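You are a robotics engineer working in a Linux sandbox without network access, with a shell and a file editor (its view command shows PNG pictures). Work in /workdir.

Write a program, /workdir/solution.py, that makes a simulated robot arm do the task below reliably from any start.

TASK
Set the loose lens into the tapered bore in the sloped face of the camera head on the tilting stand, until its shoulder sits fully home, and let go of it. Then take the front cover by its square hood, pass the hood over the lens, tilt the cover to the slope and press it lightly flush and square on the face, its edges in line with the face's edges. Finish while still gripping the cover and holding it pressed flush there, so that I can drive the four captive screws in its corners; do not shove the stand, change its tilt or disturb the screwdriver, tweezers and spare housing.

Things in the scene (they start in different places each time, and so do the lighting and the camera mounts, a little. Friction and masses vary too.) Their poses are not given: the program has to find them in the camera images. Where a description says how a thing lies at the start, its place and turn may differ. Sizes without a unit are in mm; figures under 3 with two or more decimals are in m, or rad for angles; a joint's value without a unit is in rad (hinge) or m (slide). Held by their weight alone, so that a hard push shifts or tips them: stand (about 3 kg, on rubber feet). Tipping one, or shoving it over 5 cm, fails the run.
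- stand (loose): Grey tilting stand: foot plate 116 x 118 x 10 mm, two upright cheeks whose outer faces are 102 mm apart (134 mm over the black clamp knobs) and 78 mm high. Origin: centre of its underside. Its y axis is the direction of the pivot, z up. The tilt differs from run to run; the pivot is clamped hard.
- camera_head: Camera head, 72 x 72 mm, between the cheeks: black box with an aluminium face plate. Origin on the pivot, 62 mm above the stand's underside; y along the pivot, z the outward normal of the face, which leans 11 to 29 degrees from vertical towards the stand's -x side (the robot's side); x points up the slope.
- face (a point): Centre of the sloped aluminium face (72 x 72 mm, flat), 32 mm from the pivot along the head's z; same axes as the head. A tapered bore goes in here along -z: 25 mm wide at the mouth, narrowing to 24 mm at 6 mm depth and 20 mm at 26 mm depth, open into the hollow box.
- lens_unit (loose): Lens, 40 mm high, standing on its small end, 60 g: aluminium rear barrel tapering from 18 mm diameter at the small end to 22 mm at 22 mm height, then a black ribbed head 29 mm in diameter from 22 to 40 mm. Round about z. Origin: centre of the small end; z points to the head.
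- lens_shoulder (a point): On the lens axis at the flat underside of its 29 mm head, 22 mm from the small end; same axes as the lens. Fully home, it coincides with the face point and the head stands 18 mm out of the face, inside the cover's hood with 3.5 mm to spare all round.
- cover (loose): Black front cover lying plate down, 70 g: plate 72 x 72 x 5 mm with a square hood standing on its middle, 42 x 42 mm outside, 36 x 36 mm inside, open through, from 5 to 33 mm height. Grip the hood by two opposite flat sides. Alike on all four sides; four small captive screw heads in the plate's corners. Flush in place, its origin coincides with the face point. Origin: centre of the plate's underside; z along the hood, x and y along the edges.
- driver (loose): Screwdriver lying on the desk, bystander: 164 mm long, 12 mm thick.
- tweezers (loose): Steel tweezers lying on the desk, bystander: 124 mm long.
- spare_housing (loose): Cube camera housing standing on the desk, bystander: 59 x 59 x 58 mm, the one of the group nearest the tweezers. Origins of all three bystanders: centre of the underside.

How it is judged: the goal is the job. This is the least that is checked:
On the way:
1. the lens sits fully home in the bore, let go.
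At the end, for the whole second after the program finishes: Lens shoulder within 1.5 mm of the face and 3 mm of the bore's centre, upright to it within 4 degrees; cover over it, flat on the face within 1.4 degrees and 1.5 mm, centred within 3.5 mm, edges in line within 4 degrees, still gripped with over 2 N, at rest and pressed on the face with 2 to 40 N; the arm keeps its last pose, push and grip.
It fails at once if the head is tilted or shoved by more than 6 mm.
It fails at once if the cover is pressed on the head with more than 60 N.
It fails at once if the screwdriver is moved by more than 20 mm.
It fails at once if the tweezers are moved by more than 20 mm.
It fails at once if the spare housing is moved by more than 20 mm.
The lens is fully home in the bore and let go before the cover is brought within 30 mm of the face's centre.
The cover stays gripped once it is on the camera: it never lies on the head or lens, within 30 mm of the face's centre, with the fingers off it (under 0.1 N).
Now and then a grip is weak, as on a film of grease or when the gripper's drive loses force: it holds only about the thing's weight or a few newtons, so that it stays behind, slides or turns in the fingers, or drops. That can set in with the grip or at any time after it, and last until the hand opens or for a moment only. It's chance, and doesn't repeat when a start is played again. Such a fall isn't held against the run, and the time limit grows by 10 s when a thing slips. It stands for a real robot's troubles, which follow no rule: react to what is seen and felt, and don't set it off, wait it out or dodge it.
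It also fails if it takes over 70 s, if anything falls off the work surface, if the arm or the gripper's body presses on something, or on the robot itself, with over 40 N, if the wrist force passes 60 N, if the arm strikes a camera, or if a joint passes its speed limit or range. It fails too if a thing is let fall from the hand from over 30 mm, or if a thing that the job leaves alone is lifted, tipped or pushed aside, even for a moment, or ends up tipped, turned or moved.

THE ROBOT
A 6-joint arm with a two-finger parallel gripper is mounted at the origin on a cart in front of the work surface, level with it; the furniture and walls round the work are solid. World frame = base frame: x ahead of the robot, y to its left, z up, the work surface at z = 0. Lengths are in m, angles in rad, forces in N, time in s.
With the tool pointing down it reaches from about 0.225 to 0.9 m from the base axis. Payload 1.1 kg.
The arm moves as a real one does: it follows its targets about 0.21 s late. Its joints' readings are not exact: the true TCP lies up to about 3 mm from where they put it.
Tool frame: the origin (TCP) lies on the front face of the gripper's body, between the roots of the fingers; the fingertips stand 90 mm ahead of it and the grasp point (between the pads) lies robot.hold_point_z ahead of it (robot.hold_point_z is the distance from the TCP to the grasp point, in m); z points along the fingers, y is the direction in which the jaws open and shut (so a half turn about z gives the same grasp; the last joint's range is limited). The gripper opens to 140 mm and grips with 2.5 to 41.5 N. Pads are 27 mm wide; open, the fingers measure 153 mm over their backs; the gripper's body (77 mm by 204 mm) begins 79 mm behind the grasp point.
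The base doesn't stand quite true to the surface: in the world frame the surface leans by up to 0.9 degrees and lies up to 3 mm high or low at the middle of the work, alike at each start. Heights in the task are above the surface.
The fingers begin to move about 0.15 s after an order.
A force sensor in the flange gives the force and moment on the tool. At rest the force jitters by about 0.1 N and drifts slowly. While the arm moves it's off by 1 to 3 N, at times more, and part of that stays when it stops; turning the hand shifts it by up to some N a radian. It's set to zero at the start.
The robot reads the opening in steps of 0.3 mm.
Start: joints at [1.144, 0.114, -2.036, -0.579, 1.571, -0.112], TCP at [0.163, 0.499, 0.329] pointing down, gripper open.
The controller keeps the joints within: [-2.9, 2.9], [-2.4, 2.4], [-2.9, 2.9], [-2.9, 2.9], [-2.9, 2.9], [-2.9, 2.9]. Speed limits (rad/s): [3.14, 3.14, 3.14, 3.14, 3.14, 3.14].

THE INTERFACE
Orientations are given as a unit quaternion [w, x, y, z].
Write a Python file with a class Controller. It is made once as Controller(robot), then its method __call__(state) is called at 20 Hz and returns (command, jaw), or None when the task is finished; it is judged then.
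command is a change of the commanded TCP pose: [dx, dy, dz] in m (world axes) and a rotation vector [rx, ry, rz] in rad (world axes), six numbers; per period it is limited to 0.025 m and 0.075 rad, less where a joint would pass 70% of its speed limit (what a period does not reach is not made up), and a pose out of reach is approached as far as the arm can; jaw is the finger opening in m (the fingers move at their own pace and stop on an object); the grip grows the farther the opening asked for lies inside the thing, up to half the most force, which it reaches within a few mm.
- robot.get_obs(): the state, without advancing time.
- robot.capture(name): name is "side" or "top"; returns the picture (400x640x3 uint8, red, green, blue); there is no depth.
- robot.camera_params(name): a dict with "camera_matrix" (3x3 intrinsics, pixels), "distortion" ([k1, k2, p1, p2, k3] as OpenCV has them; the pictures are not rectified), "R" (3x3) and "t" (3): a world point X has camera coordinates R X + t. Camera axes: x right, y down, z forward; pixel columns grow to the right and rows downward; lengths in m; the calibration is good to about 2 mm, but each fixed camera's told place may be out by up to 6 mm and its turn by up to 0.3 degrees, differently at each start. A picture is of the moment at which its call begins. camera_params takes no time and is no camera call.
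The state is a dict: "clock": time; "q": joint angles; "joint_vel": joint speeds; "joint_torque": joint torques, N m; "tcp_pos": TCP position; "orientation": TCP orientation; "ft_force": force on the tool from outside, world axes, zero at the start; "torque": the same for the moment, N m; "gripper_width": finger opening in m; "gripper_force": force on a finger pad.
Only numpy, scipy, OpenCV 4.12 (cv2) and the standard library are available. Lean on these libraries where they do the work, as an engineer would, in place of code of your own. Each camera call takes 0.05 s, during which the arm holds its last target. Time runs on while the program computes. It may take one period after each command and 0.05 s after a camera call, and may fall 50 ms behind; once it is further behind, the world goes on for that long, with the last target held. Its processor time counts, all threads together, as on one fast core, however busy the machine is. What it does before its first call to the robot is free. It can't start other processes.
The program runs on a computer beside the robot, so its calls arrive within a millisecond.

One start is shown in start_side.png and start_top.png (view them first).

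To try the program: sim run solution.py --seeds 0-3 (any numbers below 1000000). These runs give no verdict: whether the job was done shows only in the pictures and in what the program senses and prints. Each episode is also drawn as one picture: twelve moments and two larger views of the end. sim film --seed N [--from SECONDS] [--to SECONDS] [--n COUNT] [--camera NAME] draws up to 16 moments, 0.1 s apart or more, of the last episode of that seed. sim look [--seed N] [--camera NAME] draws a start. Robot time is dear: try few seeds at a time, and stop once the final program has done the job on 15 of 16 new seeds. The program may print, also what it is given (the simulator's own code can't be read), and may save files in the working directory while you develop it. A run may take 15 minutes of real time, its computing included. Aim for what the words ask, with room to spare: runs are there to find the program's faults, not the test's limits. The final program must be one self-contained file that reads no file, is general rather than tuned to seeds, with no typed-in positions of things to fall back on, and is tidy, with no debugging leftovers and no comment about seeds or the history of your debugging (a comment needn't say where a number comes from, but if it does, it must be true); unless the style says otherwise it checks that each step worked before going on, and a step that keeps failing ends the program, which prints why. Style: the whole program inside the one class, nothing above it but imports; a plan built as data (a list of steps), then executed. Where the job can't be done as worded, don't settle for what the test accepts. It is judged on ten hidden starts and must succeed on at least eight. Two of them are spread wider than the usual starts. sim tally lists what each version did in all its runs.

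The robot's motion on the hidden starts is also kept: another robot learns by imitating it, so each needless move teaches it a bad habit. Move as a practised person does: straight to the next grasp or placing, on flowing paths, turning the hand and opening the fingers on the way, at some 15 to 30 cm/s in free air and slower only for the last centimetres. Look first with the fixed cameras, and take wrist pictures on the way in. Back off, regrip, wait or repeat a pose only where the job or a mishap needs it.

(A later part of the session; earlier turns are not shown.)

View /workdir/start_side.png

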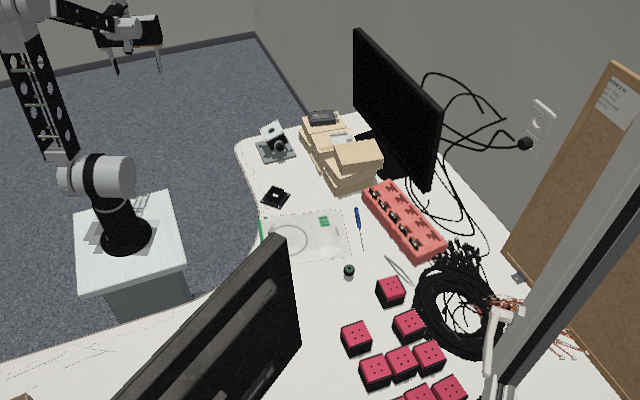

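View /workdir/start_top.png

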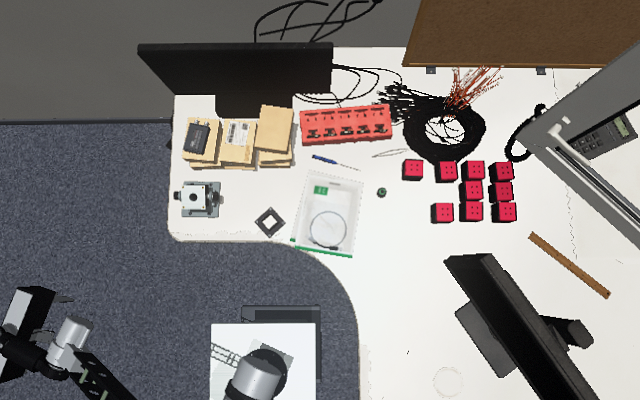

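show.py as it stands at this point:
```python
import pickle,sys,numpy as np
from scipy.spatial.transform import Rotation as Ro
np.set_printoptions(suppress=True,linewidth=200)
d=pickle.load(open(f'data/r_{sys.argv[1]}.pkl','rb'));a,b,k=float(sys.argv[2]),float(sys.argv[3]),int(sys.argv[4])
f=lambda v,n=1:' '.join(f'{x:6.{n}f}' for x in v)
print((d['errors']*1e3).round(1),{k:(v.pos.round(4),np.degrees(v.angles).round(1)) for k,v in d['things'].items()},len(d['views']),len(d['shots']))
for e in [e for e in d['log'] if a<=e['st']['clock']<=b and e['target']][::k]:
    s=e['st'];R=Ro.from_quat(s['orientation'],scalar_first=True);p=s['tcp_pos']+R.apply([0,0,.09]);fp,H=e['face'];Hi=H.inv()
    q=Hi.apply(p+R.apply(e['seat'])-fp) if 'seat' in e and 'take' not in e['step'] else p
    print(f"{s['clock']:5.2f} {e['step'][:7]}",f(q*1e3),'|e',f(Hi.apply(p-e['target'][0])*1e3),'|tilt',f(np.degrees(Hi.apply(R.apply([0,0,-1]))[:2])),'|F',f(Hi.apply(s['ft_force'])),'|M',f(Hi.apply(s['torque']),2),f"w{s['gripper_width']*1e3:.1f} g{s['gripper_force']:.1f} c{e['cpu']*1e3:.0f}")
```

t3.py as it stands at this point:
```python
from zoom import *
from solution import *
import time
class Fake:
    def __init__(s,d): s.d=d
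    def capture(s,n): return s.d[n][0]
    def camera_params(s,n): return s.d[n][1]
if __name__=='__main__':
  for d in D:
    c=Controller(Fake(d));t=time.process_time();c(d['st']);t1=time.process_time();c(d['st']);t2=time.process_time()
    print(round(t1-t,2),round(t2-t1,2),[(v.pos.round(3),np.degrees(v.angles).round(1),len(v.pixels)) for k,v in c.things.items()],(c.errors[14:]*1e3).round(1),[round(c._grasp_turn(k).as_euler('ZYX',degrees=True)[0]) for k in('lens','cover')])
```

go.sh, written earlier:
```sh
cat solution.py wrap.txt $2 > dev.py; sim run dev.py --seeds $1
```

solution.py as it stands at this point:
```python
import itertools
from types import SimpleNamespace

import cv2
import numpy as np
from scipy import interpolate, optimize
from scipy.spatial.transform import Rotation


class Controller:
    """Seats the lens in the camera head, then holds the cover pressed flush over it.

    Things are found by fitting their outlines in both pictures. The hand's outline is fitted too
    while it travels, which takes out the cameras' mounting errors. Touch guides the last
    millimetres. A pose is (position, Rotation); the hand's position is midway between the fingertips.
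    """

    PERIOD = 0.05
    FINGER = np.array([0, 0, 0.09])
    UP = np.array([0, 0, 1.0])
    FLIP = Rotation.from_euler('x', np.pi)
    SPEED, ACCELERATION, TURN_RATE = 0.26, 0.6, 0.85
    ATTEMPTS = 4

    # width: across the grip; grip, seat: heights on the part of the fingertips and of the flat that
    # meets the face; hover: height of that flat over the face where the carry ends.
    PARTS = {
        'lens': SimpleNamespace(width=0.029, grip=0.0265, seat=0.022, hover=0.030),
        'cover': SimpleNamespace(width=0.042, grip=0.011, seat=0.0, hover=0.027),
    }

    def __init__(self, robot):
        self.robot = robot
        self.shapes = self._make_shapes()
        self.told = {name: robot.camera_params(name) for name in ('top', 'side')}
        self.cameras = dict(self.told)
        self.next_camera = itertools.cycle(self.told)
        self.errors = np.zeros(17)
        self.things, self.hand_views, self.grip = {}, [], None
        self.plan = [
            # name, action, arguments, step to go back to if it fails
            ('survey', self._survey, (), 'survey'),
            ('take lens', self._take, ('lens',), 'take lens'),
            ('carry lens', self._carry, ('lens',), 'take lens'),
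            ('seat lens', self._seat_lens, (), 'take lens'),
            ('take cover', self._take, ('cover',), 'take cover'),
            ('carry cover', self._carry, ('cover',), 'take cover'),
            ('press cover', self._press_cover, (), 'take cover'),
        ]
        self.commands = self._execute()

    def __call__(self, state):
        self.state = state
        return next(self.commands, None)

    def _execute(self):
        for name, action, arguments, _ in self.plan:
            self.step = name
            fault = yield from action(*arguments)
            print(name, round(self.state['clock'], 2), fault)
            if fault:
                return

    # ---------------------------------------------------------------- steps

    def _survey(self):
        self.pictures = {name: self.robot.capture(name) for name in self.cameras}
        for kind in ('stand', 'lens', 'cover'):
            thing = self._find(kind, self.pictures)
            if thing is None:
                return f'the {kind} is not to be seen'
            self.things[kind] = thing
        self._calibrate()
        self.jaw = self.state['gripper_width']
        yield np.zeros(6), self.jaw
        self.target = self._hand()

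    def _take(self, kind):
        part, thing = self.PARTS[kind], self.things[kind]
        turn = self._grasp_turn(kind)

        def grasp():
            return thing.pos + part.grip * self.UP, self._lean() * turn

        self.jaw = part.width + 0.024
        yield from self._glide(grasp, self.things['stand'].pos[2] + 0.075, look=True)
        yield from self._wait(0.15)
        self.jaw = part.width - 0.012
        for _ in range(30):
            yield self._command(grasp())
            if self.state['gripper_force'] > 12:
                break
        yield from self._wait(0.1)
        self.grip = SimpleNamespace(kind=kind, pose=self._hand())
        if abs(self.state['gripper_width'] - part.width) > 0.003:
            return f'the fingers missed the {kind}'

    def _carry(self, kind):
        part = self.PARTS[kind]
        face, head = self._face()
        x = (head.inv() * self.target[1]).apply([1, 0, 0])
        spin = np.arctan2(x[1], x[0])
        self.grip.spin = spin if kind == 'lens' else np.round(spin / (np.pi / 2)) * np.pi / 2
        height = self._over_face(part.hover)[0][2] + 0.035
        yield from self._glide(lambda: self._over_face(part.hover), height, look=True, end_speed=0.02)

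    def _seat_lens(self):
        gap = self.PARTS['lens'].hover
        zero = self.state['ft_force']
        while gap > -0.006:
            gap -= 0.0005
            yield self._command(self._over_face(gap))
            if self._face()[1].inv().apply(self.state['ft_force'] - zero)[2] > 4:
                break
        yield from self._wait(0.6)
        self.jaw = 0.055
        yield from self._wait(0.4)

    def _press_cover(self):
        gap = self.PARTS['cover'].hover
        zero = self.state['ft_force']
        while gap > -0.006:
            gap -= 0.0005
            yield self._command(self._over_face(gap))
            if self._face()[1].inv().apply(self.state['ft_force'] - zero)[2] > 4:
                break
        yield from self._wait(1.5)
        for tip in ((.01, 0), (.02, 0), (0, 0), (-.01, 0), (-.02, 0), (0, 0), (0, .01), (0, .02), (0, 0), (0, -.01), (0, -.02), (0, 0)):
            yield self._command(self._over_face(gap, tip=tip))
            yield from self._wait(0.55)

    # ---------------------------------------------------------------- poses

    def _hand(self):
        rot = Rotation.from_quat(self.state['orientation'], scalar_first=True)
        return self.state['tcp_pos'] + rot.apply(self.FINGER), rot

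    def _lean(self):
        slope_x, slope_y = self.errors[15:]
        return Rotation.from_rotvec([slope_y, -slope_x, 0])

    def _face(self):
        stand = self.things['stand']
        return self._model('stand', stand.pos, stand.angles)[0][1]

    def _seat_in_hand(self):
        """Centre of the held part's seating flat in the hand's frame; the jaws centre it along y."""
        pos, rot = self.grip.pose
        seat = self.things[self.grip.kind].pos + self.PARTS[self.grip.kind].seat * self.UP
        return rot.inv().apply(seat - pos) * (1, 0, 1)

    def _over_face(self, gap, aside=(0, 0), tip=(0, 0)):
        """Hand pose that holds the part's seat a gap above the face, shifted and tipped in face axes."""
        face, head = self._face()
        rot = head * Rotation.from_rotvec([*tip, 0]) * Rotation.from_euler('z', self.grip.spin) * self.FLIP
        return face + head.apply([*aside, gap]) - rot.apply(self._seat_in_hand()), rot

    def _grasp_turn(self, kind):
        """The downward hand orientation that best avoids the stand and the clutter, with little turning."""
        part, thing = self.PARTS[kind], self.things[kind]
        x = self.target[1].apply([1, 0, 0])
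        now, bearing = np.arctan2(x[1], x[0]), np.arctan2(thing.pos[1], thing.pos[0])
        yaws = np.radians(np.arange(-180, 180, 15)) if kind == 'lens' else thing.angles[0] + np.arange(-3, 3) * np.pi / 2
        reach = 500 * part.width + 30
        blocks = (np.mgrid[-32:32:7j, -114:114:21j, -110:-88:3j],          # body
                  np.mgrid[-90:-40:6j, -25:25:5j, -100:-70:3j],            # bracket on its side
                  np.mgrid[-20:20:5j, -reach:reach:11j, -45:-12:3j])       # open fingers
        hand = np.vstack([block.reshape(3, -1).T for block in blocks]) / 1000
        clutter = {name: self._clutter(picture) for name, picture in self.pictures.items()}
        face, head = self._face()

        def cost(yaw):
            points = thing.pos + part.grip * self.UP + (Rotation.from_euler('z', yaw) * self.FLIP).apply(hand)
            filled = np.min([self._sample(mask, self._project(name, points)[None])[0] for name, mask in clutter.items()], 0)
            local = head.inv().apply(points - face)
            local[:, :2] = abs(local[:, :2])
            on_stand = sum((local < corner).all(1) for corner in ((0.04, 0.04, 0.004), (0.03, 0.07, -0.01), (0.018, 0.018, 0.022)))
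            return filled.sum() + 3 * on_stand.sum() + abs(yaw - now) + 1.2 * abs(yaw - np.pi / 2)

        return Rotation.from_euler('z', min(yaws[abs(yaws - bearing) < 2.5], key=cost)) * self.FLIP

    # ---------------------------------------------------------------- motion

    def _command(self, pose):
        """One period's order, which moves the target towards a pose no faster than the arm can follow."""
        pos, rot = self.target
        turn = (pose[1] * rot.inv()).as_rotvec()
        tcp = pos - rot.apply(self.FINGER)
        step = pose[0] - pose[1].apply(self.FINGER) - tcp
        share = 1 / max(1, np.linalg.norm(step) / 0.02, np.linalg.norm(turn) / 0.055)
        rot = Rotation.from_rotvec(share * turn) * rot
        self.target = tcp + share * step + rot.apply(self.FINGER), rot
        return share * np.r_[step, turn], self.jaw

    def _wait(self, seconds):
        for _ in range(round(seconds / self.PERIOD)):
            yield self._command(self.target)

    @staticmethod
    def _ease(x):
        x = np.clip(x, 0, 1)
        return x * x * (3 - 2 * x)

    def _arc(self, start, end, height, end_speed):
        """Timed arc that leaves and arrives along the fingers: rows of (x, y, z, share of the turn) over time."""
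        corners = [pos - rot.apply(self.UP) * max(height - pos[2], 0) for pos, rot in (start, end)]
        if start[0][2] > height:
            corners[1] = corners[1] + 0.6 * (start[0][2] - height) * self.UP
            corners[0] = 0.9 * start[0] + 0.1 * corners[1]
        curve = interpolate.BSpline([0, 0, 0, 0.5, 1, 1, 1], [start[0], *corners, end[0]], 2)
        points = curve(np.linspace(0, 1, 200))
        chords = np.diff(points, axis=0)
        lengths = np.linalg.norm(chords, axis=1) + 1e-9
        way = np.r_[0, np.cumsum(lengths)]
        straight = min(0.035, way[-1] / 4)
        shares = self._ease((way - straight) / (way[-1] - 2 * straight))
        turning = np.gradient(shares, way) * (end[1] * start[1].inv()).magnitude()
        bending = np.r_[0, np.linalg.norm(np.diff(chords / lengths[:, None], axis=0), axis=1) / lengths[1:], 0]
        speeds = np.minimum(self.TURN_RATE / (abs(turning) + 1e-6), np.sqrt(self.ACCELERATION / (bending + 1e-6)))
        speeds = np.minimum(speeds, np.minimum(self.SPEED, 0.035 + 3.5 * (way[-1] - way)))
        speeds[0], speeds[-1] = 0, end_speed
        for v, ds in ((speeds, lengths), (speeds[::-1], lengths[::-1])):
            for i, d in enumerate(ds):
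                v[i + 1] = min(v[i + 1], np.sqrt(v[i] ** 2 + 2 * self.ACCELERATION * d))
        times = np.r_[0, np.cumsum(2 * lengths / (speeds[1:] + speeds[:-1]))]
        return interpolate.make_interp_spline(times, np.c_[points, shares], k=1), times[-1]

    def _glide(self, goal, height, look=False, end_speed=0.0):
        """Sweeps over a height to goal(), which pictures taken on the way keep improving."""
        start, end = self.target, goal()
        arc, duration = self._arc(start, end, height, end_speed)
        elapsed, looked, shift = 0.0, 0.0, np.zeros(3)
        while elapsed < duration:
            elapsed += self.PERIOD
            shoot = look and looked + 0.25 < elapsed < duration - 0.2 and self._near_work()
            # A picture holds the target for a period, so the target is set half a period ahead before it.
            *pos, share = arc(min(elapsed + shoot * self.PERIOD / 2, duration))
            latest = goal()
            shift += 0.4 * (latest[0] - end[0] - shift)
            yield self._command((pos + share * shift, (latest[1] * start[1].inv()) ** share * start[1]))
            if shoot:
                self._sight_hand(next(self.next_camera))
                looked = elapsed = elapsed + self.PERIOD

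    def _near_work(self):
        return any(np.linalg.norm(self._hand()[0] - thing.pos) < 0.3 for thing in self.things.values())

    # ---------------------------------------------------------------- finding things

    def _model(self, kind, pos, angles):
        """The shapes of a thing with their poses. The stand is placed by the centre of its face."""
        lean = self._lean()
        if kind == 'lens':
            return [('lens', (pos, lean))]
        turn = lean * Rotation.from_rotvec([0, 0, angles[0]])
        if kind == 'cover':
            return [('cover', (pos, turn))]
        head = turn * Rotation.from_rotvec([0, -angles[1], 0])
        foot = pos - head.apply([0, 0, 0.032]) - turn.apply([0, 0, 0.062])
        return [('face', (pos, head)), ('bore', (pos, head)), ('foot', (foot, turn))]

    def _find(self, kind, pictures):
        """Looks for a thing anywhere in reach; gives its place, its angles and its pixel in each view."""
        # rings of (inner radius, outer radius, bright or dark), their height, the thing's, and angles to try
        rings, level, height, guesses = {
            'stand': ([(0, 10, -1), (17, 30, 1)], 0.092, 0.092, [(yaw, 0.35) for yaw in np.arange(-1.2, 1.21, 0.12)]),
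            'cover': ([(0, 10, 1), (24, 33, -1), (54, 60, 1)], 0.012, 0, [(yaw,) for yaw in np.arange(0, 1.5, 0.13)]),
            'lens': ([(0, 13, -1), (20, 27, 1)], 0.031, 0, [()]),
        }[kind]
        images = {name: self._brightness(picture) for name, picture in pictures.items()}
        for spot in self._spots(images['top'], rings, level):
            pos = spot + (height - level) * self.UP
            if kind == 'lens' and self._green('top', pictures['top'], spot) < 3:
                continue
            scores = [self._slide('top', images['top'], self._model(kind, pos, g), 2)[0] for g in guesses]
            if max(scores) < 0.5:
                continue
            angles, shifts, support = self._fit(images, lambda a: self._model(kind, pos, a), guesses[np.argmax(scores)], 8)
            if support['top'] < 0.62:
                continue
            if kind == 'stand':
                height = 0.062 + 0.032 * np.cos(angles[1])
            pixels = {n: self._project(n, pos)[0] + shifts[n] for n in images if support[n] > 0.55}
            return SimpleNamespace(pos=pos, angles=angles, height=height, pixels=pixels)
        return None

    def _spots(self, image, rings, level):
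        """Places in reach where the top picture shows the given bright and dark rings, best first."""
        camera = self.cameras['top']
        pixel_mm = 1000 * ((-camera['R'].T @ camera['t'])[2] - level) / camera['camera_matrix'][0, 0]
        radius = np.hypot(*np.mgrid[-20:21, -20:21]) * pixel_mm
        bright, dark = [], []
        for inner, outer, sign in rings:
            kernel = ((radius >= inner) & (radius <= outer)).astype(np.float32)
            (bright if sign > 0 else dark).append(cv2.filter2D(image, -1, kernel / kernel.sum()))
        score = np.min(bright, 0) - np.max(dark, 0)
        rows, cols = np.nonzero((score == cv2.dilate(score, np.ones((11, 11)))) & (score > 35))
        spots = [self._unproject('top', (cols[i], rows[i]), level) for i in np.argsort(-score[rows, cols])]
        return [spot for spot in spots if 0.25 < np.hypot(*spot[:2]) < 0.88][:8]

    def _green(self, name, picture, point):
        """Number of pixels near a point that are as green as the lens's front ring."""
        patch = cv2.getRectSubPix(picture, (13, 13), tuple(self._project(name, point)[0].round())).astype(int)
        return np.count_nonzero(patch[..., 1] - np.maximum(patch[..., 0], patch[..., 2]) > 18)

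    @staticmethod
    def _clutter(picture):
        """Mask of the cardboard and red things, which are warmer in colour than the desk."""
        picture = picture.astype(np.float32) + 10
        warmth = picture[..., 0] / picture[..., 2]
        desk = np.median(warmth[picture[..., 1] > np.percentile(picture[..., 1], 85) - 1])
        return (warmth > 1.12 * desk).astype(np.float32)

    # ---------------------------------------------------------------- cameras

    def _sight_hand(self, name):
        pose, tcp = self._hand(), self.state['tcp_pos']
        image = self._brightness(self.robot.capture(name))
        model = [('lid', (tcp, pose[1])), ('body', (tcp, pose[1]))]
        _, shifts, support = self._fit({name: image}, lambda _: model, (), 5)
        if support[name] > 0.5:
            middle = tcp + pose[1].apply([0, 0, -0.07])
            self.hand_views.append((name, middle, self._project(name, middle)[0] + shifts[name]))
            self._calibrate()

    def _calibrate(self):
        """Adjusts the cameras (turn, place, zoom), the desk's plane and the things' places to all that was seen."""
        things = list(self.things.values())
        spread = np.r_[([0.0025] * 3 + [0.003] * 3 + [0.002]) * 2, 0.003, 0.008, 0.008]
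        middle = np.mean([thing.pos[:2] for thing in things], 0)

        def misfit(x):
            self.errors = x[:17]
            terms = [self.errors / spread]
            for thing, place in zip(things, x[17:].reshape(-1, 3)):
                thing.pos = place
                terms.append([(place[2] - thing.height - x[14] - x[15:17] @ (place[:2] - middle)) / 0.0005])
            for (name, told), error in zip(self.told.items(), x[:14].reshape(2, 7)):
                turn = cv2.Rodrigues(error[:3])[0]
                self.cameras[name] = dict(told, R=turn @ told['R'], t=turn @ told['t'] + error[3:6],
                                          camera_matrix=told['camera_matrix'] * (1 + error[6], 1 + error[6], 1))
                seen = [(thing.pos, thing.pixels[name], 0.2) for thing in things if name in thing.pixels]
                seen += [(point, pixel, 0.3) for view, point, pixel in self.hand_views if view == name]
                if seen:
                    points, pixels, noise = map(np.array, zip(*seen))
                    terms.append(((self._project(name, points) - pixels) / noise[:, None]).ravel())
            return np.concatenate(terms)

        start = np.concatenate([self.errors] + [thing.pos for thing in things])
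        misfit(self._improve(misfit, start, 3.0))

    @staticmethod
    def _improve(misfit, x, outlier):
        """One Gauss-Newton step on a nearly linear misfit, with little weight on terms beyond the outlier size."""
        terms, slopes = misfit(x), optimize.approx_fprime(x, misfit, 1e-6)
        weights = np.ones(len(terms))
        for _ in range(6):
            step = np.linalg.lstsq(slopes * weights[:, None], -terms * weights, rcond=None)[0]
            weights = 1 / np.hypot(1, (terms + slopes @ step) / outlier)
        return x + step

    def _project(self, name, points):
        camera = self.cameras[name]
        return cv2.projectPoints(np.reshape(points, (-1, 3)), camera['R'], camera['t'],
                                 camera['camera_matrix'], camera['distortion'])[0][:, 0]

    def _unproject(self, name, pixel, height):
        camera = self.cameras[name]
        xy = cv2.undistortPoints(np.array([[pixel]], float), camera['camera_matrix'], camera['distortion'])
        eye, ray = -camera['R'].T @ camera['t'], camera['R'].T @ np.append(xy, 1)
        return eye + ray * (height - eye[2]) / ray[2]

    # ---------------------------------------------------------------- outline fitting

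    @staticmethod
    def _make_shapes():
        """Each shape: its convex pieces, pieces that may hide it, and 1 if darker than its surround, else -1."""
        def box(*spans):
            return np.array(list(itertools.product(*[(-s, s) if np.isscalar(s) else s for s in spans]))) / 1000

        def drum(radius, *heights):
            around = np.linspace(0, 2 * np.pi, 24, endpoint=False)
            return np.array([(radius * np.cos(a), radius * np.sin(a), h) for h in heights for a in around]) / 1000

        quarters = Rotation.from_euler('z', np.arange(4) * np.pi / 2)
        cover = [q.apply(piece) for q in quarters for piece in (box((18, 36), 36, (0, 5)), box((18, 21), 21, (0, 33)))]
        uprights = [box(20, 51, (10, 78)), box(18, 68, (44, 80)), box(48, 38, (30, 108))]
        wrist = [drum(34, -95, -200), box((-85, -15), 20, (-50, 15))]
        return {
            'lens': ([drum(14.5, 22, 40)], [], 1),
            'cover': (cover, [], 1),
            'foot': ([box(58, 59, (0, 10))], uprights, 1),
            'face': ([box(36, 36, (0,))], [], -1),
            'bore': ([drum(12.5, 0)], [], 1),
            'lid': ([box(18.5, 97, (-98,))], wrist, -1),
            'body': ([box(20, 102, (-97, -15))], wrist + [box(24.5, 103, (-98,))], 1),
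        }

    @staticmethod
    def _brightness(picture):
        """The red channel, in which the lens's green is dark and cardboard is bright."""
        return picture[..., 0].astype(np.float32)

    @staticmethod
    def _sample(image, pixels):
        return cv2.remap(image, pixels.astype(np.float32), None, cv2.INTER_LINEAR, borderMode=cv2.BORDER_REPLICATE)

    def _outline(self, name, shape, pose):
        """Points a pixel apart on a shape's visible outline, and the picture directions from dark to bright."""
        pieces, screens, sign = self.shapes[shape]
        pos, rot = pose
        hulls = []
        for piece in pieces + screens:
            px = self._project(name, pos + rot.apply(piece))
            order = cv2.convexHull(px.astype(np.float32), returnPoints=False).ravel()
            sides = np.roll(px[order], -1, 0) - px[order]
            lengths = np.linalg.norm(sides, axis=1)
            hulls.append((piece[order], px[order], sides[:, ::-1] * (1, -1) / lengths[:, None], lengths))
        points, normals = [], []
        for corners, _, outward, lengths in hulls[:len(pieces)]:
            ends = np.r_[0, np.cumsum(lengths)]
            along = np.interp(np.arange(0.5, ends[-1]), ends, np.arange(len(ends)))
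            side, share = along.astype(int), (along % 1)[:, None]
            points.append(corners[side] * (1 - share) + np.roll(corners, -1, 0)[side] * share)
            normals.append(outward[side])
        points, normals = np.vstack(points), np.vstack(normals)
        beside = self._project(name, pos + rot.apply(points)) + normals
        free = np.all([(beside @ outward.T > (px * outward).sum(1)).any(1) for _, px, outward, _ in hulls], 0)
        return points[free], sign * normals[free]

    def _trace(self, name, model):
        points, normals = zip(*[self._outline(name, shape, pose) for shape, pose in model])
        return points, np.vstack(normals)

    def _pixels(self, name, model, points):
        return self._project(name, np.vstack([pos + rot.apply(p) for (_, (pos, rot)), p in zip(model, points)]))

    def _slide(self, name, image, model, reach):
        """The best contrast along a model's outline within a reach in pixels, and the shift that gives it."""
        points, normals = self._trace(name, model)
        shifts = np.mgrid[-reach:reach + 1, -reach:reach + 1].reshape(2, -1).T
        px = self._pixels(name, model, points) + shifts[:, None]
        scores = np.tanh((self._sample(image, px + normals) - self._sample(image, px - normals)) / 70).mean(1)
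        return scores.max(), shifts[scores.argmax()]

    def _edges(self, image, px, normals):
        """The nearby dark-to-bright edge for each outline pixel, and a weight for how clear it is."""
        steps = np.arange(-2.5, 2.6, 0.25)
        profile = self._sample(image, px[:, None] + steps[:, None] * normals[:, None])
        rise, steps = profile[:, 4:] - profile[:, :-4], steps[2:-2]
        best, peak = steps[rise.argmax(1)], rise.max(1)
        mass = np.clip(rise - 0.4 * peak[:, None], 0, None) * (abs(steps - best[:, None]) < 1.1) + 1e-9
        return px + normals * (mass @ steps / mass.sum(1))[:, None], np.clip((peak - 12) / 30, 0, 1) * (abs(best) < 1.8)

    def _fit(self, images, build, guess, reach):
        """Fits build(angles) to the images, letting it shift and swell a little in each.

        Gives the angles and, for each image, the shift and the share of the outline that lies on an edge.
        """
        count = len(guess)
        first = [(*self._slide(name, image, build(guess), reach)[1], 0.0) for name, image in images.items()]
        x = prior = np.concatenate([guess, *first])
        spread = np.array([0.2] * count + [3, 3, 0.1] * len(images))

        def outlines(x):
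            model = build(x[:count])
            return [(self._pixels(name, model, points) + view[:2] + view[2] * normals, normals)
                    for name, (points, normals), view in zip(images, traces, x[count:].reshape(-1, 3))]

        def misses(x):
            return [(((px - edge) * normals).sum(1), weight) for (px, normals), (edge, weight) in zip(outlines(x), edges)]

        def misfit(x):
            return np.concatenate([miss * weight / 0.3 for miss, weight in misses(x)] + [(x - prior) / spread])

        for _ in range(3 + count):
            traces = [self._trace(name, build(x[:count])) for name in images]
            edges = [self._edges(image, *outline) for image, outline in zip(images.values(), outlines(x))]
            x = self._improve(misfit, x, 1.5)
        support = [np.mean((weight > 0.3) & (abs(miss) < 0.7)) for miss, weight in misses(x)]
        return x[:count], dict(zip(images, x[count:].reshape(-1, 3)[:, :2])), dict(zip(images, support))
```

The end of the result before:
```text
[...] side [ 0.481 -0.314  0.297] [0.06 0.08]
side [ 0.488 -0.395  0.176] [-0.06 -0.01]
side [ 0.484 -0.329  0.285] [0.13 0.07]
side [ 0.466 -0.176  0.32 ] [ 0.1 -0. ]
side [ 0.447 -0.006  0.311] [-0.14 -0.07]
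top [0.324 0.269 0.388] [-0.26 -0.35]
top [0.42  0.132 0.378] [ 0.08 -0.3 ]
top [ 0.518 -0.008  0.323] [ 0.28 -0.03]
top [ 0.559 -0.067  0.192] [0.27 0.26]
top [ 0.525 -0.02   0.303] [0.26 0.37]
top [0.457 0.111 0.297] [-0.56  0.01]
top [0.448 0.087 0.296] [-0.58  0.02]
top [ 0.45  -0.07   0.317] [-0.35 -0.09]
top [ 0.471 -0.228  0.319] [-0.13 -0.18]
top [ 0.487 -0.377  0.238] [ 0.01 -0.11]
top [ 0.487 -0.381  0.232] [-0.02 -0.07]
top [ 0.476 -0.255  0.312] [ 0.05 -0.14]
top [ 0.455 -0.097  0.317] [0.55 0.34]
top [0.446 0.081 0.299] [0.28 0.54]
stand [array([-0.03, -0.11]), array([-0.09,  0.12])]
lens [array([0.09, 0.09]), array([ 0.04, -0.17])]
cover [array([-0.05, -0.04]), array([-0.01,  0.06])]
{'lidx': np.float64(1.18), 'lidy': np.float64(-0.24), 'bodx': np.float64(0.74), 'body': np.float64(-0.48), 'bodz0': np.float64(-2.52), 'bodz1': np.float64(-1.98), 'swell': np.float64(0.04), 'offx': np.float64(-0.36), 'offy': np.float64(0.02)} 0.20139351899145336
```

```bash
cd /workdir; python3 - <<'E'
s=open('solution.py').read()
s=s.replace("box(18.5, 97, (-98,))","box(19.7, 96.8, (-98,))").replace("box(20, 102, (-97, -15))","box(20.7, 101.5, (-99, -17))")
a=s.index("    def _seat_lens");b=s.index("    # ---------------------------------------------------------------- poses")
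s=s[:a]+'''    def _seat_lens(self):
        yield from self._push(8.0, level=False)
        print('gap', self._gap())
        yield from self._probe()
        self.jaw = 0.055
        yield from self._wait(0.2)

    def _probe(self):
        yield from ()

    def _press_cover(self):
        yield from self._push(12.0, level=True)
        print('gap', self._gap())
        yield from self._probe()

    def _push(self, force, level, aside=(0.0, 0.0)):
        """Lowers the held part along the face's normal, yielding sideways, until it rests with the given force."""
        head = self._face()[1]
        gap, aside, tip = self.PARTS[self.grip.kind].hover, np.array(aside), np.zeros(2)
        unloaded, touching, steady = [self._wrench()], False, 0
        for _ in range(round(7 / self.PERIOD)):
            push, moment = head.inv().apply(self._wrench() - np.mean(unloaded[-12:], 0))
            if push[2] > 3 and not touching:
                # The target runs ahead of the arm; keep only as much of that lead as gives the force.
                gap = max(gap, self._gap() - force / self.STIFFNESS)
            touching = push[2] > (1.5 if touching else 3)
            if touching:
                gap += 0.12 * (push[2] - force) / self.STIFFNESS
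            else:
                gap -= self.PERIOD * (0.02 if gap > 0.002 else 0.01)
                if len(unloaded) < 8 or np.linalg.norm(push) < 1.2:
                    unloaded.append(self._wrench())
            aside += 4e-5 * (push[:2] - np.clip(push[:2], -1.5, 1.5))
            off_centre = np.zeros(2)
            if level and push[2] > force / 2:
                lever = (moment + np.cross([0, 0, self.SENSOR], push))[:2] / push[2]
                off_centre = lever - np.clip(lever, -0.018, 0.018)
            steady = steady + 1 if abs(push[2] - force) < 0.3 * force else 0
            if steady >= 6:
                self.last = gap, aside, np.mean(unloaded[-12:], 0)
                return True
            yield self._command(self._over_face(gap, aside, tip))
        return False

    def _wrench(self):
        return np.array([self.state['ft_force'], self.state['torque']])

    def _gap(self):
        """Height of the held part's seat over the face, by the arm's readings."""
        (pos, rot), (face, head) = self._hand(), self._face()
        return head.inv().apply(pos + rot.apply(self._seat_in_hand()) - face)[2]

'''+s[b:]
s=s.replace("    ATTEMPTS = 4\n","    ATTEMPTS = 4\n    STIFFNESS = 6000\n    SENSOR = 0.2\n")
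s=s.replace('''        yield from self._wait(0.15)
        self.jaw = part.width - 0.012
        for _ in range(30):
            yield self._command(grasp())
            if self.state['gripper_force'] > 12:
                break
        yield from self._wait(0.1)
''','''        yield from self._wait(0.15)
        self.jaw = part.width - 0.012
        for _ in range(30):
            yield self._command(grasp())
            if self.state['gripper_force'] > 12:
                break
        self.target = self._hand()
''')
open('solution.py','w').write(s)
E
cat > probe.txt <<'E'
    def _probe(s):
        gap,aside,z=s.last;H=s._face()[1].inv()
        L=[((0,0),(0,0)),((.003,0),(0,0)),((-.003,0),(0,0)),((0,.003),(0,0)),((0,-.003),(0,0)),((0,0),(0,0))] if s.grip.kind=='lens' else [((0,0),t) for t in ((0,0),(.01,0),(.025,0),(0,0),(-.01,0),(-.025,0),(0,0),(0,.01),(0,.025),(0,0),(0,-.01),(0,-.025),(0,0))]
        for i,(a,t) in enumerate(L):
            for _ in range(10): yield s._command(s._over_face(gap+(.003 if any(a) else 0),aside+a,t))
            W=[]
            for _ in range(5):
                yield from s._wait(.05)
                W.append(H.apply(s._wrench()-z))
            W=np.mean(W,0);print(a,t,W[0].round(2),W[1].round(3),round(s._gap()*1e3,2))
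E
bash go.sh 0 probe.txt; python3 show.py 148946 6.3 9 2
```

```text
seed 0: ran (33.32 s, 0.12 s of it while the program computed)
  peaks (forces smoothed over 0.04 s; joint_speed as a share of its limit): {'wrist_N': 17.86, 'joint_speed': 0.35}
  printed:
    survey 0.27 None
    take lens 4.42 None
    carry lens 6.22 None
    gap 0.0004089765094438821
    (0, 0) (0, 0) [-0.97 -0.5   6.93] [-0.066  0.129 -0.002] 0.41
    (0.003, 0) (0, 0) [-0.23 -0.27  0.2 ] [-0.002  0.003 -0.003] 3.0
    (-0.003, 0) (0, 0) [ 4.9  -1.2   1.18] [-0.259 -1.152 -0.006] 3.74
    (0, 0.003) (0, 0) [ 4.87 -5.04  2.48] [-1.112e+00 -1.177e+00 -1.000e-03] 2.9
    (0, -0.003) (0, 0) [2.99 2.41 0.13] [ 0.485 -0.717 -0.009] 2.98
    (0, 0) (0, 0) [ 2.28 -2.37  5.15] [-0.475 -0.58   0.004] 0.29
    seat lens 13.62 None
    take cover 17.17 None
    carry cover 20.12 None
    gap 0.002426435936532478
    (0, 0) (0, 0) [-1.5   0.29  8.92] [-0.001  0.012  0.002] 2.47
    (0, 0) (0.01, 0) [-1.56 -0.19  9.08] [-0.33  -0.032 -0.042] 2.58
    (0, 0) (0.025, 0) [-2.24 -0.39 11.68] [-0.419  0.098 -0.056] 2.86
    (0, 0) (0, 0) [-0.62  1.28 10.44] [ 0.221 -0.288  0.068] 2.39
    (0, 0) (-0.01, 0) [-0.69  0.23 11.33] [ 0.387 -0.254  0.045] 2.43
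    (0, 0) (-0.025, 0) [-1.18 -0.79 11.07] [ 0.263 -0.193  0.022] 2.41
    (0, 0) (0, 0) [-0.71 -0.6   7.53] [-0.356 -0.095 -0.043] 2.39
    (0, 0) (0, 0.01) [-0.71 -0.64 11.52] [-0.399 -0.295 -0.027] 2.57
    (0, 0) (0, 0.025) [-1.95 -1.05 15.67] [-0.541 -0.039 -0.062] 2.95
    (0, 0) (0, 0) [-1.48  1.37  8.46] [ 0.087 -0.02   0.024] 2.44
    (0, 0) (0, -0.01) [0.27 1.65 6.33] [ 0.168 -0.234  0.063] 2.2
    (0, 0) (0, -0.025) [ 1.98 -0.04  7.  ] [-0.182 -0.449  0.044] 1.71
    (0, 0) (0, 0) [ 0.83 -2.46 12.91] [-0.719 -0.613 -0.063] 2.19
    press cover 32.02 None
    log 148946
seed 0 drawn, picture: /workdir/pics/film_15_0.png
1 run
[ 0.2 -0.1  4.4  0.6 -4.6 -2.7  1.   0.3 -2.4  2.8  0.2  0.7 -1.2  0.7 -1.   2.4  3.6] {'stand': (array([0.5276, 0.1262, 0.0911]), array([-5.4, 23.5])), 'lens': (array([ 0.5558, -0.0658, -0.0006]), array([], dtype=float64)), 'cover': (array([ 0.485 , -0.3975, -0.0023]), array([71.]))} 27 29
 6.32 seat le   -0.1   -1.6   32.7 |e   -0.1   -1.6    5.7 |tilt    0.1    0.0 |F    4.9   -2.4    0.1 |M  -0.07   0.15  -0.04 w27.8 g20.8 c0
 6.42 seat le   -0.2   -0.8   29.9 |e   -0.2   -0.8    4.9 |tilt    0.1    0.0 |F    4.6   -2.3   -0.2 |M  -0.08   0.14  -0.03 w27.8 g20.8 c1
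 6.52 seat le   -0.1   -0.4   27.9 |e   -0.1   -0.4    4.9 |tilt    0.0    0.0 |F    4.7   -2.7   -0.0 |M  -0.08   0.14  -0.04 w27.8 g20.8 c1
 6.62 seat le   -0.2   -0.2   25.8 |e   -0.2   -0.2    4.8 |tilt    0.0    0.0 |F    4.9   -1.9    0.1 |M  -0.07   0.18  -0.03 w27.8 g20.8 c0
 6.72 seat le   -0.3   -0.0   23.8 |e   -0.3   -0.0    4.8 |tilt    0.0    0.0 |F    5.1   -2.3   -0.0 |M  -0.05   0.14  -0.03 w27.8 g20.8 c1
 6.82 seat le   -0.4    0.2   21.7 |e   -0.4    0.2    4.7 |tilt    0.0    0.0 |F    4.8   -2.3   -0.4 |M  -0.09   0.16  -0.03 w27.8 g20.8 c0
 6.92 seat le   -0.5    0.4   19.7 |e   -0.5    0.4    4.7 |tilt    0.0    0.0 |F    4.7   -2.2    0.5 |M  -0.08   0.15  -0.03 w27.8 g20.8 c0
 7.02 seat le   -0.6    0.7   17.7 |e   -0.6    0.7    4.7 |tilt    0.1   -0.0 |F    4.8   -2.4   -0.2 |M  -0.07   0.16  -0.03 w27.8 g20.8 c0
 7.12 seat le   -0.6    0.8   15.7 |e   -0.6    0.8    4.7 |tilt    0.1   -0.0 |F    4.9   -1.9    0.2 |M  -0.08   0.16  -0.03 w27.8 g20.8 c0
 7.22 seat le   -0.6    0.7   13.6 |e   -0.6    0.7    4.6 |tilt    0.1   -0.0 |F    4.9   -1.8   -0.2 |M  -0.07   0.15  -0.03 w27.8 g20.8 c0
 7.32 seat le   -0.5    0.5   11.6 |e   -0.5    0.5    4.6 |tilt    0.1   -0.0 |F    5.3   -2.5   -0.3 |M  -0.09   0.17  -0.02 w27.8 g20.8 c0
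 7.42 seat le   -0.5    0.3    9.6 |e   -0.5    0.3    4.6 |tilt    0.1   -0.0 |F    4.6   -2.4   -0.2 |M  -0.10   0.16  -0.03 w27.8 g20.8 c1
 7.52 seat le   -0.5    0.2    7.6 |e   -0.5    0.2    4.6 |tilt    0.1   -0.0 |F    5.5   -2.2   -0.3 |M  -0.08   0.13  -0.04 w27.8 g20.8 c1
 7.62 seat le   -0.4    0.2    5.6 |e   -0.4    0.2    4.1 |tilt    0.1   -0.0 |F    5.3   -2.0   -0.3 |M  -0.08   0.15  -0.04 w27.8 g20.8 c0
 7.72 seat le   -0.5    0.1    3.6 |e   -0.4    0.1    3.1 |tilt    0.1   -0.0 |F    5.4   -1.8   -0.5 |M  -0.07   0.14  -0.05 w27.8 g20.8 c0
 7.82 seat le   -0.5    0.1    1.9 |e   -0.5    0.1    2.4 |tilt    0.1    0.0 |F    5.3   -1.8   -0.4 |M  -0.08   0.15  -0.04 w27.8 g20.8 c0
 7.92 seat le   -0.5    0.1    0.7 |e   -0.5    0.1    2.2 |tilt    0.1    0.0 |F    4.4   -1.8    2.4 |M  -0.15   0.29  -0.03 w27.8 g20.8 c0
 8.02 seat le   -0.3    0.2    0.3 |e   -0.2    0.2    1.1 |tilt   -0.0   -0.0 |F    1.2   -4.2   11.8 |M  -0.46   0.90  -0.05 w27.8 g20.8 c0
 8.12 seat le   -0.2    0.2    0.1 |e    0.3    0.3    0.6 |tilt   -0.1   -0.0 |F   -0.8   -4.5   16.1 |M  -0.58   1.28  -0.04 w27.8 g20.8 c0
 8.22 seat le   -0.0    0.3    0.2 |e    0.7    0.4    0.4 |tilt   -0.2   -0.0 |F    0.4   -4.0   14.3 |M  -0.42   1.03  -0.04 w27.8 g20.8 c1
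 8.32 seat le   -0.0    0.3    0.2 |e    1.0    0.4    0.2 |tilt   -0.2   -0.0 |F    0.4   -3.7   13.9 |M  -0.44   1.06  -0.04 w27.8 g20.8 c0
 8.42 seat le   -0.0    0.3    0.2 |e    1.2    0.4   -0.0 |tilt   -0.2   -0.1 |F    0.8   -3.7   13.1 |M  -0.41   0.98  -0.04 w27.8 g20.8 c0
 8.52 seat le   -0.1    0.3    0.2 |e    1.4    0.4   -0.2 |tilt   -0.2   -0.1 |F    1.6   -3.5   11.7 |M  -0.34   0.77  -0.04 w27.8 g20.8 c0
 8.62 seat le   -0.1    0.2    0.3 |e    1.4    0.4   -0.3 |tilt   -0.2   -0.1 |F    2.6   -3.5   10.6 |M  -0.28   0.59  -0.03 w27.8 g20.8 c0
 8.72 seat le   -0.1    0.2    0.3 |e    1.4    0.4   -0.3 |tilt   -0.2   -0.1 |F    3.6   -2.9    8.5 |M  -0.21   0.43  -0.04 w27.8 g20.8 c1
 8.82 seat le   -0.1    0.2    0.4 |e    1.4    0.4   -0.2 |tilt   -0.2   -0.1 |F    3.6   -2.5    7.0 |M  -0.16   0.34  -0.04 w27.8 g20.8 c0
 8.92 seat le   -0.2    0.2    0.4 |e    1.4    0.4   -0.1 |tilt   -0.2   -0.1 |F    4.1   -2.6    6.6 |M  -0.14   0.29  -0.04 w27.8 g20.8 c1
```

```bash
cd /workdir; cat > t4.py <<'E'
from t3 import *
for d in D:
    c=Controller(Fake(d));c(d['st']);st=c.things['stand'];I={n:c._brightness(p) for n,p in c.pictures.items()}
    e=c.errors[15:].copy()
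    def b(a):
        c.errors[15:]=a[2:];return c._model('stand',st.pos,a[:2])
    a=c._fit(I,b,np.r_[st.angles,0,0],2)[0]
    def b(a):
        c.errors[15:]=a[1:];return c._model('cover',c.things['cover'].pos,a[:1])
    a2=c._fit(I,b,np.r_[c.things['cover'].angles,0,0],2)[0]
    print(np.degrees(st.angles).round(2),np.degrees(a).round(2),np.degrees(e).round(2),np.degrees(a2).round(2))
E
python3 t4.py
```

View /workdir/pics/film_15_0.png

```text
[-5.44 23.55] [-5.35 24.75 -0.62  0.13] [0.12 0.13] [71.1   0.16  0.95]
[-2.84 20.79] [-2.74 20.49  0.14  0.3 ] [-0.02  0.05] [77.43  1.16  0.75]
[21.38 16.65] [21.43 16.07 -0.05  0.84] [0.06 0.47] [ 7.956e+01 -4.000e-02 -1.500e-01]
[10.93 12.61] [10.96 13.83 -0.5   0.09] [-0.04 -0.09] [46.31  1.5   0.22]
[-3.52 19.93] [-3.43 20.1   0.05  0.14] [0.07 0.46] [30.24  0.27 -0.37]
[ 2.65 11.29] [ 2.7  11.27  0.07  0.46] [-0.12  0.39] [14.52  0.53  0.46]
[ 5.49 26.18] [ 5.46 26.61 -0.22  0.21] [0.01 0.09] [25.06  1.43  1.24]
[ 0.88 17.06] [ 0.95 17.68 -0.35  0.1 ] [-0.06  0.42] [60.14  0.58 -0.08]
[17.04 24.98] [17.06 24.97 -0.05  0.  ] [0.   0.17] [65.22  0.84  0.14]
[-1.3  18.47] [-1.26 19.25 -0.18  1.13] [-0.    0.26] [67.15  0.46  0.58]
[16.38 23.27] [16.48 23.35 -0.29  0.3 ] [0.03 0.48] [68.96  0.24 -0.14]
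[-4.22 11.57] [-3.83 15.39 -1.54  0.31] [0.05 0.25] [33.97 -0.24  0.44]
```

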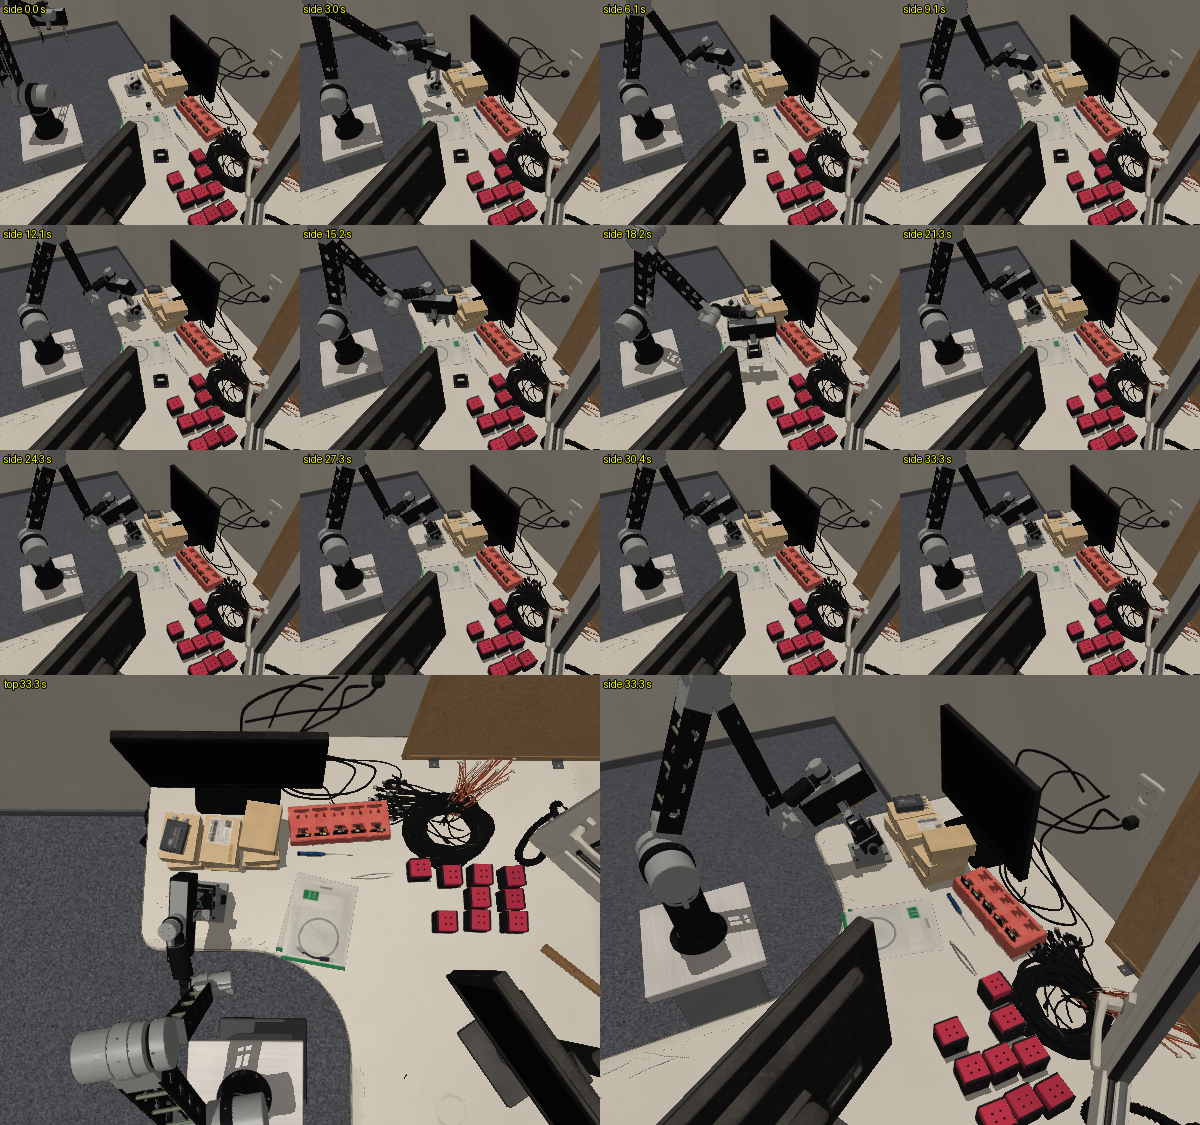

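```bash
cd /workdir; python3 - <<'E'
s=open('solution.py').read()
a=s.index("    def _push");b=s.index("    def _wrench")
s=s[:a]+'''    def _push(self, force, level, aside=(0.0, 0.0)):
        """Lowers the held part along the face's normal, yielding sideways, until it rests with the given force."""
        head = self._face()[1]
        gap, aside, tip = self.PARTS[self.grip.kind].hover, np.array(aside), np.zeros(2)
        unloaded, touching, steady, lever = [self._wrench()], False, 0, np.zeros(2)
        for _ in range(round(8 / self.PERIOD)):
            push, moment = head.inv().apply(self._wrench() - np.mean(unloaded[-16:], 0))
            if push[2] > 2.2 and not touching:
                # The target runs ahead of the arm; keep only as much of that lead as gives the force.
                gap = max(gap, self._gap() - (force - push[2]) / self.STIFFNESS)
            touching = push[2] > (1.5 if touching else 2.2)
            if touching:
                gap += 0.1 * (push[2] - force) / self.STIFFNESS
            else:
                gap -= self.PERIOD * np.interp(gap, (0, 0.008), (0.008, 0.022))
                if len(unloaded) < 8 or np.linalg.norm(push) < 1.2:
                    unloaded.append(self._wrench())
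            aside += 3e-5 * (push[:2] - np.clip(push[:2], -2, 2))
            if level and push[2] > force / 3:
                # Moment about the seat per newton: half the plate's width while it rests on one edge.
                lever += 0.6 * ((moment + np.cross([0, 0, self.SENSOR], push))[:2] / push[2] - lever)
                tip += 0.05 * np.clip(lever, -0.036, 0.036) * (abs(lever) > 0.008)
            steady = steady + 1 if abs(push[2] - force) < 0.4 * force and abs(lever).max() < 0.018 else 0
            if steady >= (6 if level else 3):
                self.last = gap, aside, np.mean(unloaded[-16:], 0)
                print('push', push.round(1), 'aside', (aside*1e3).round(1), 'tip', np.degrees(tip).round(2), 'lever', (lever*1e3).round())
                return True
            yield self._command(self._over_face(gap, aside, tip))
        return False

'''+s[b:]
s=s.replace("SENSOR = 0.2\n","SENSOR = 0.22\n").replace("STIFFNESS = 6000","STIFFNESS = 7000")
open('solution.py','w').write(s)
E
bash go.sh 1-6
cat > grips.py <<'E'
import pickle,sys,glob,os,numpy as np
for f in sorted(glob.glob('data/r_*'),key=os.path.getmtime)[-int(sys.argv[1]):]:
    d=pickle.load(open(f,'rb'));o=[]
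    for k in ('lens','cover'):
        a=np.array([(e['st']['gripper_width']*1e3,e['st']['gripper_force']) for e in d['log'] if k in e['step'] and 'take' not in e['step'] and e['jaw']<.035] or [(0,0)])
        o+=[a.min(0).round(1),a.max(0).round(1)]
    print(f,*o,(d['errors'][14:]*1e3).round(1))
E
python3 grips.py 6
```

```text
seed 1: ran (24.95 s, 0.15 s of it while the program computed)
  peaks (forces smoothed over 0.04 s; joint_speed as a share of its limit): {'wrist_N': 16.19, 'joint_speed': 0.3}
  printed:
    survey 0.3 None
    take lens 5.65 None
    carry lens 8.85 None
    push [-2.3  0.4 10.8] aside [-0.  0.] tip [0. 0.] lever [0. 0.]
    gap 0.0009205307185752344
    seat lens 10.8 None
    take cover 13.85 None
    carry cover 15.65 None
    gap 0.0007712127962845601
    press cover 23.65 None
    log 155003
seed 2: ran (18.34 s, 0.14 s of it while the program computed)
  peaks (forces smoothed over 0.04 s; joint_speed as a share of its limit): {'wrist_N': 14.09, 'joint_speed': 0.27}
  printed:
    survey 0.29 None
    take lens 5.19 None
    carry lens 7.84 None
    push [-4.3 -1.   8.7] aside [-0.8 -0. ] tip [0. 0.] lever [0. 0.]
    gap 0.0012303100393658902
    seat lens 10.09 None
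    take cover 12.74 None
    carry cover 14.69 None
    push [-2.2 -0.9 11.8] aside [-0.1  0. ] tip [-0.24 -0.85] lever [15. 13.]
    gap 0.0009855480655201533
    press cover 17.04 None
    log 143662
seed 3: ran (18.77 s, 0.12 s of it while the program computed)
  peaks (forces smoothed over 0.04 s; joint_speed as a share of its limit): {'wrist_N': 19.79, 'joint_speed': 0.33}
  printed:
    survey 0.27 None
    take lens 4.02 None
    carry lens 5.67 None
    push [-3.9  0.3  9.9] aside [-0.1  0. ] tip [0. 0.] lever [0. 0.]
    gap 0.0010625804284094828
    seat lens 7.62 None
    take cover 11.12 None
    carry cover 14.02 None
    push [-3.6  3.1 10.6] aside [-2.3  0. ] tip [-0.01 -0.78] lever [-9. -1.]
    gap -0.005126954723792667
    press cover 17.47 None
    log 153205
seed 4: ran (24.17 s, 0.12 s of it while the program computed)
  peaks (forces smoothed over 0.04 s; joint_speed as a share of its limit): {'wrist_N': 24.78, 'joint_speed': 0.34}
  printed:
    survey 0.27 None
    take lens 4.37 None
    carry lens 6.17 None
    push [-1.5 -0.1  6.7] aside [0. 0.] tip [0. 0.] lever [0. 0.]
    gap -0.0011446486318631467
    seat lens 8.37 None
    take cover 11.92 None
    carry cover 14.87 None
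    gap 0.0006078169842634027
    press cover 22.87 None
    log 151981
seed 5: ran (25.38 s, 0.08 s of it while the program computed)
  peaks (forces smoothed over 0.04 s; joint_speed as a share of its limit): {'wrist_N': 16.04, 'joint_speed': 0.44}
  printed:
    survey 0.23 None
    take lens 4.48 None
    carry lens 6.48 None
    push [-2.8 -0.6  8.8] aside [-0.9  0. ] tip [0. 0.] lever [0. 0.]
    gap -0.0015328766203381947
    seat lens 9.13 None
    take cover 12.98 None
    carry cover 16.08 None
    gap 0.001440268215141903
    press cover 24.08 None
    log 152652
seed 6: ran (24.55 s, 0.1 s of it while the program computed)
  peaks (forces smoothed over 0.04 s; joint_speed as a share of its limit): {'wrist_N': 15.61, 'joint_speed': 0.38}
  printed:
    survey 0.25 None
    take lens 5.45 None
    carry lens 8.7 None
    push [-3.2 -1.2  8.7] aside [-0.5  0. ] tip [0. 0.] lever [0. 0.]
    gap 0.0023898706273623583
    seat lens 10.85 None
    take cover 13.4 None
    carry cover 15.25 None
    gap 0.001103188101649914
    press cover 23.25 None
    log 181508
seed 1 drawn, picture: /workdir/pics/film_21_1.png
seed 2 drawn, picture: /workdir/pics/film_21_2.png
seed 3 drawn, picture: /workdir/pics/film_21_3.png
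seed 4 drawn, picture: /workdir/pics/film_21_4.png
seed 5 drawn, picture: /workdir/pics/film_21_5.png
seed 6 drawn, picture: /workdir/pics/film_21_6.png
6 run
data/r_153205.pkl [27.8 20.7] [27.8 20.8] [30.  0.] [42.  20.7] [-2.5  0.4  3.9]
data/r_155003.pkl [27.8 20.7] [27.8 20.8] [42.  20.7] [42.  20.8] [-3.   0.9  6.1]
data/r_151981.pkl [27.8 20.7] [27.8 22.9] [42.  20.7] [42.  20.8] [-1.4  0.8  4.6]
data/r_143662.pkl [27.8 20.7] [27.8 20.8] [42.  20.7] [42.  20.7] [-0.8 -0.7  2.5]
data/r_152652.pkl [16.9  0. ] [28.4 20.8] [42.  20.7] [42.  20.8] [-1.2 -1.4  3.5]
data/r_181508.pkl [27.8 20.7] [27.8 20.8] [42.  20.7] [42.  20.8] [-1.9  0.5  3.3]
```

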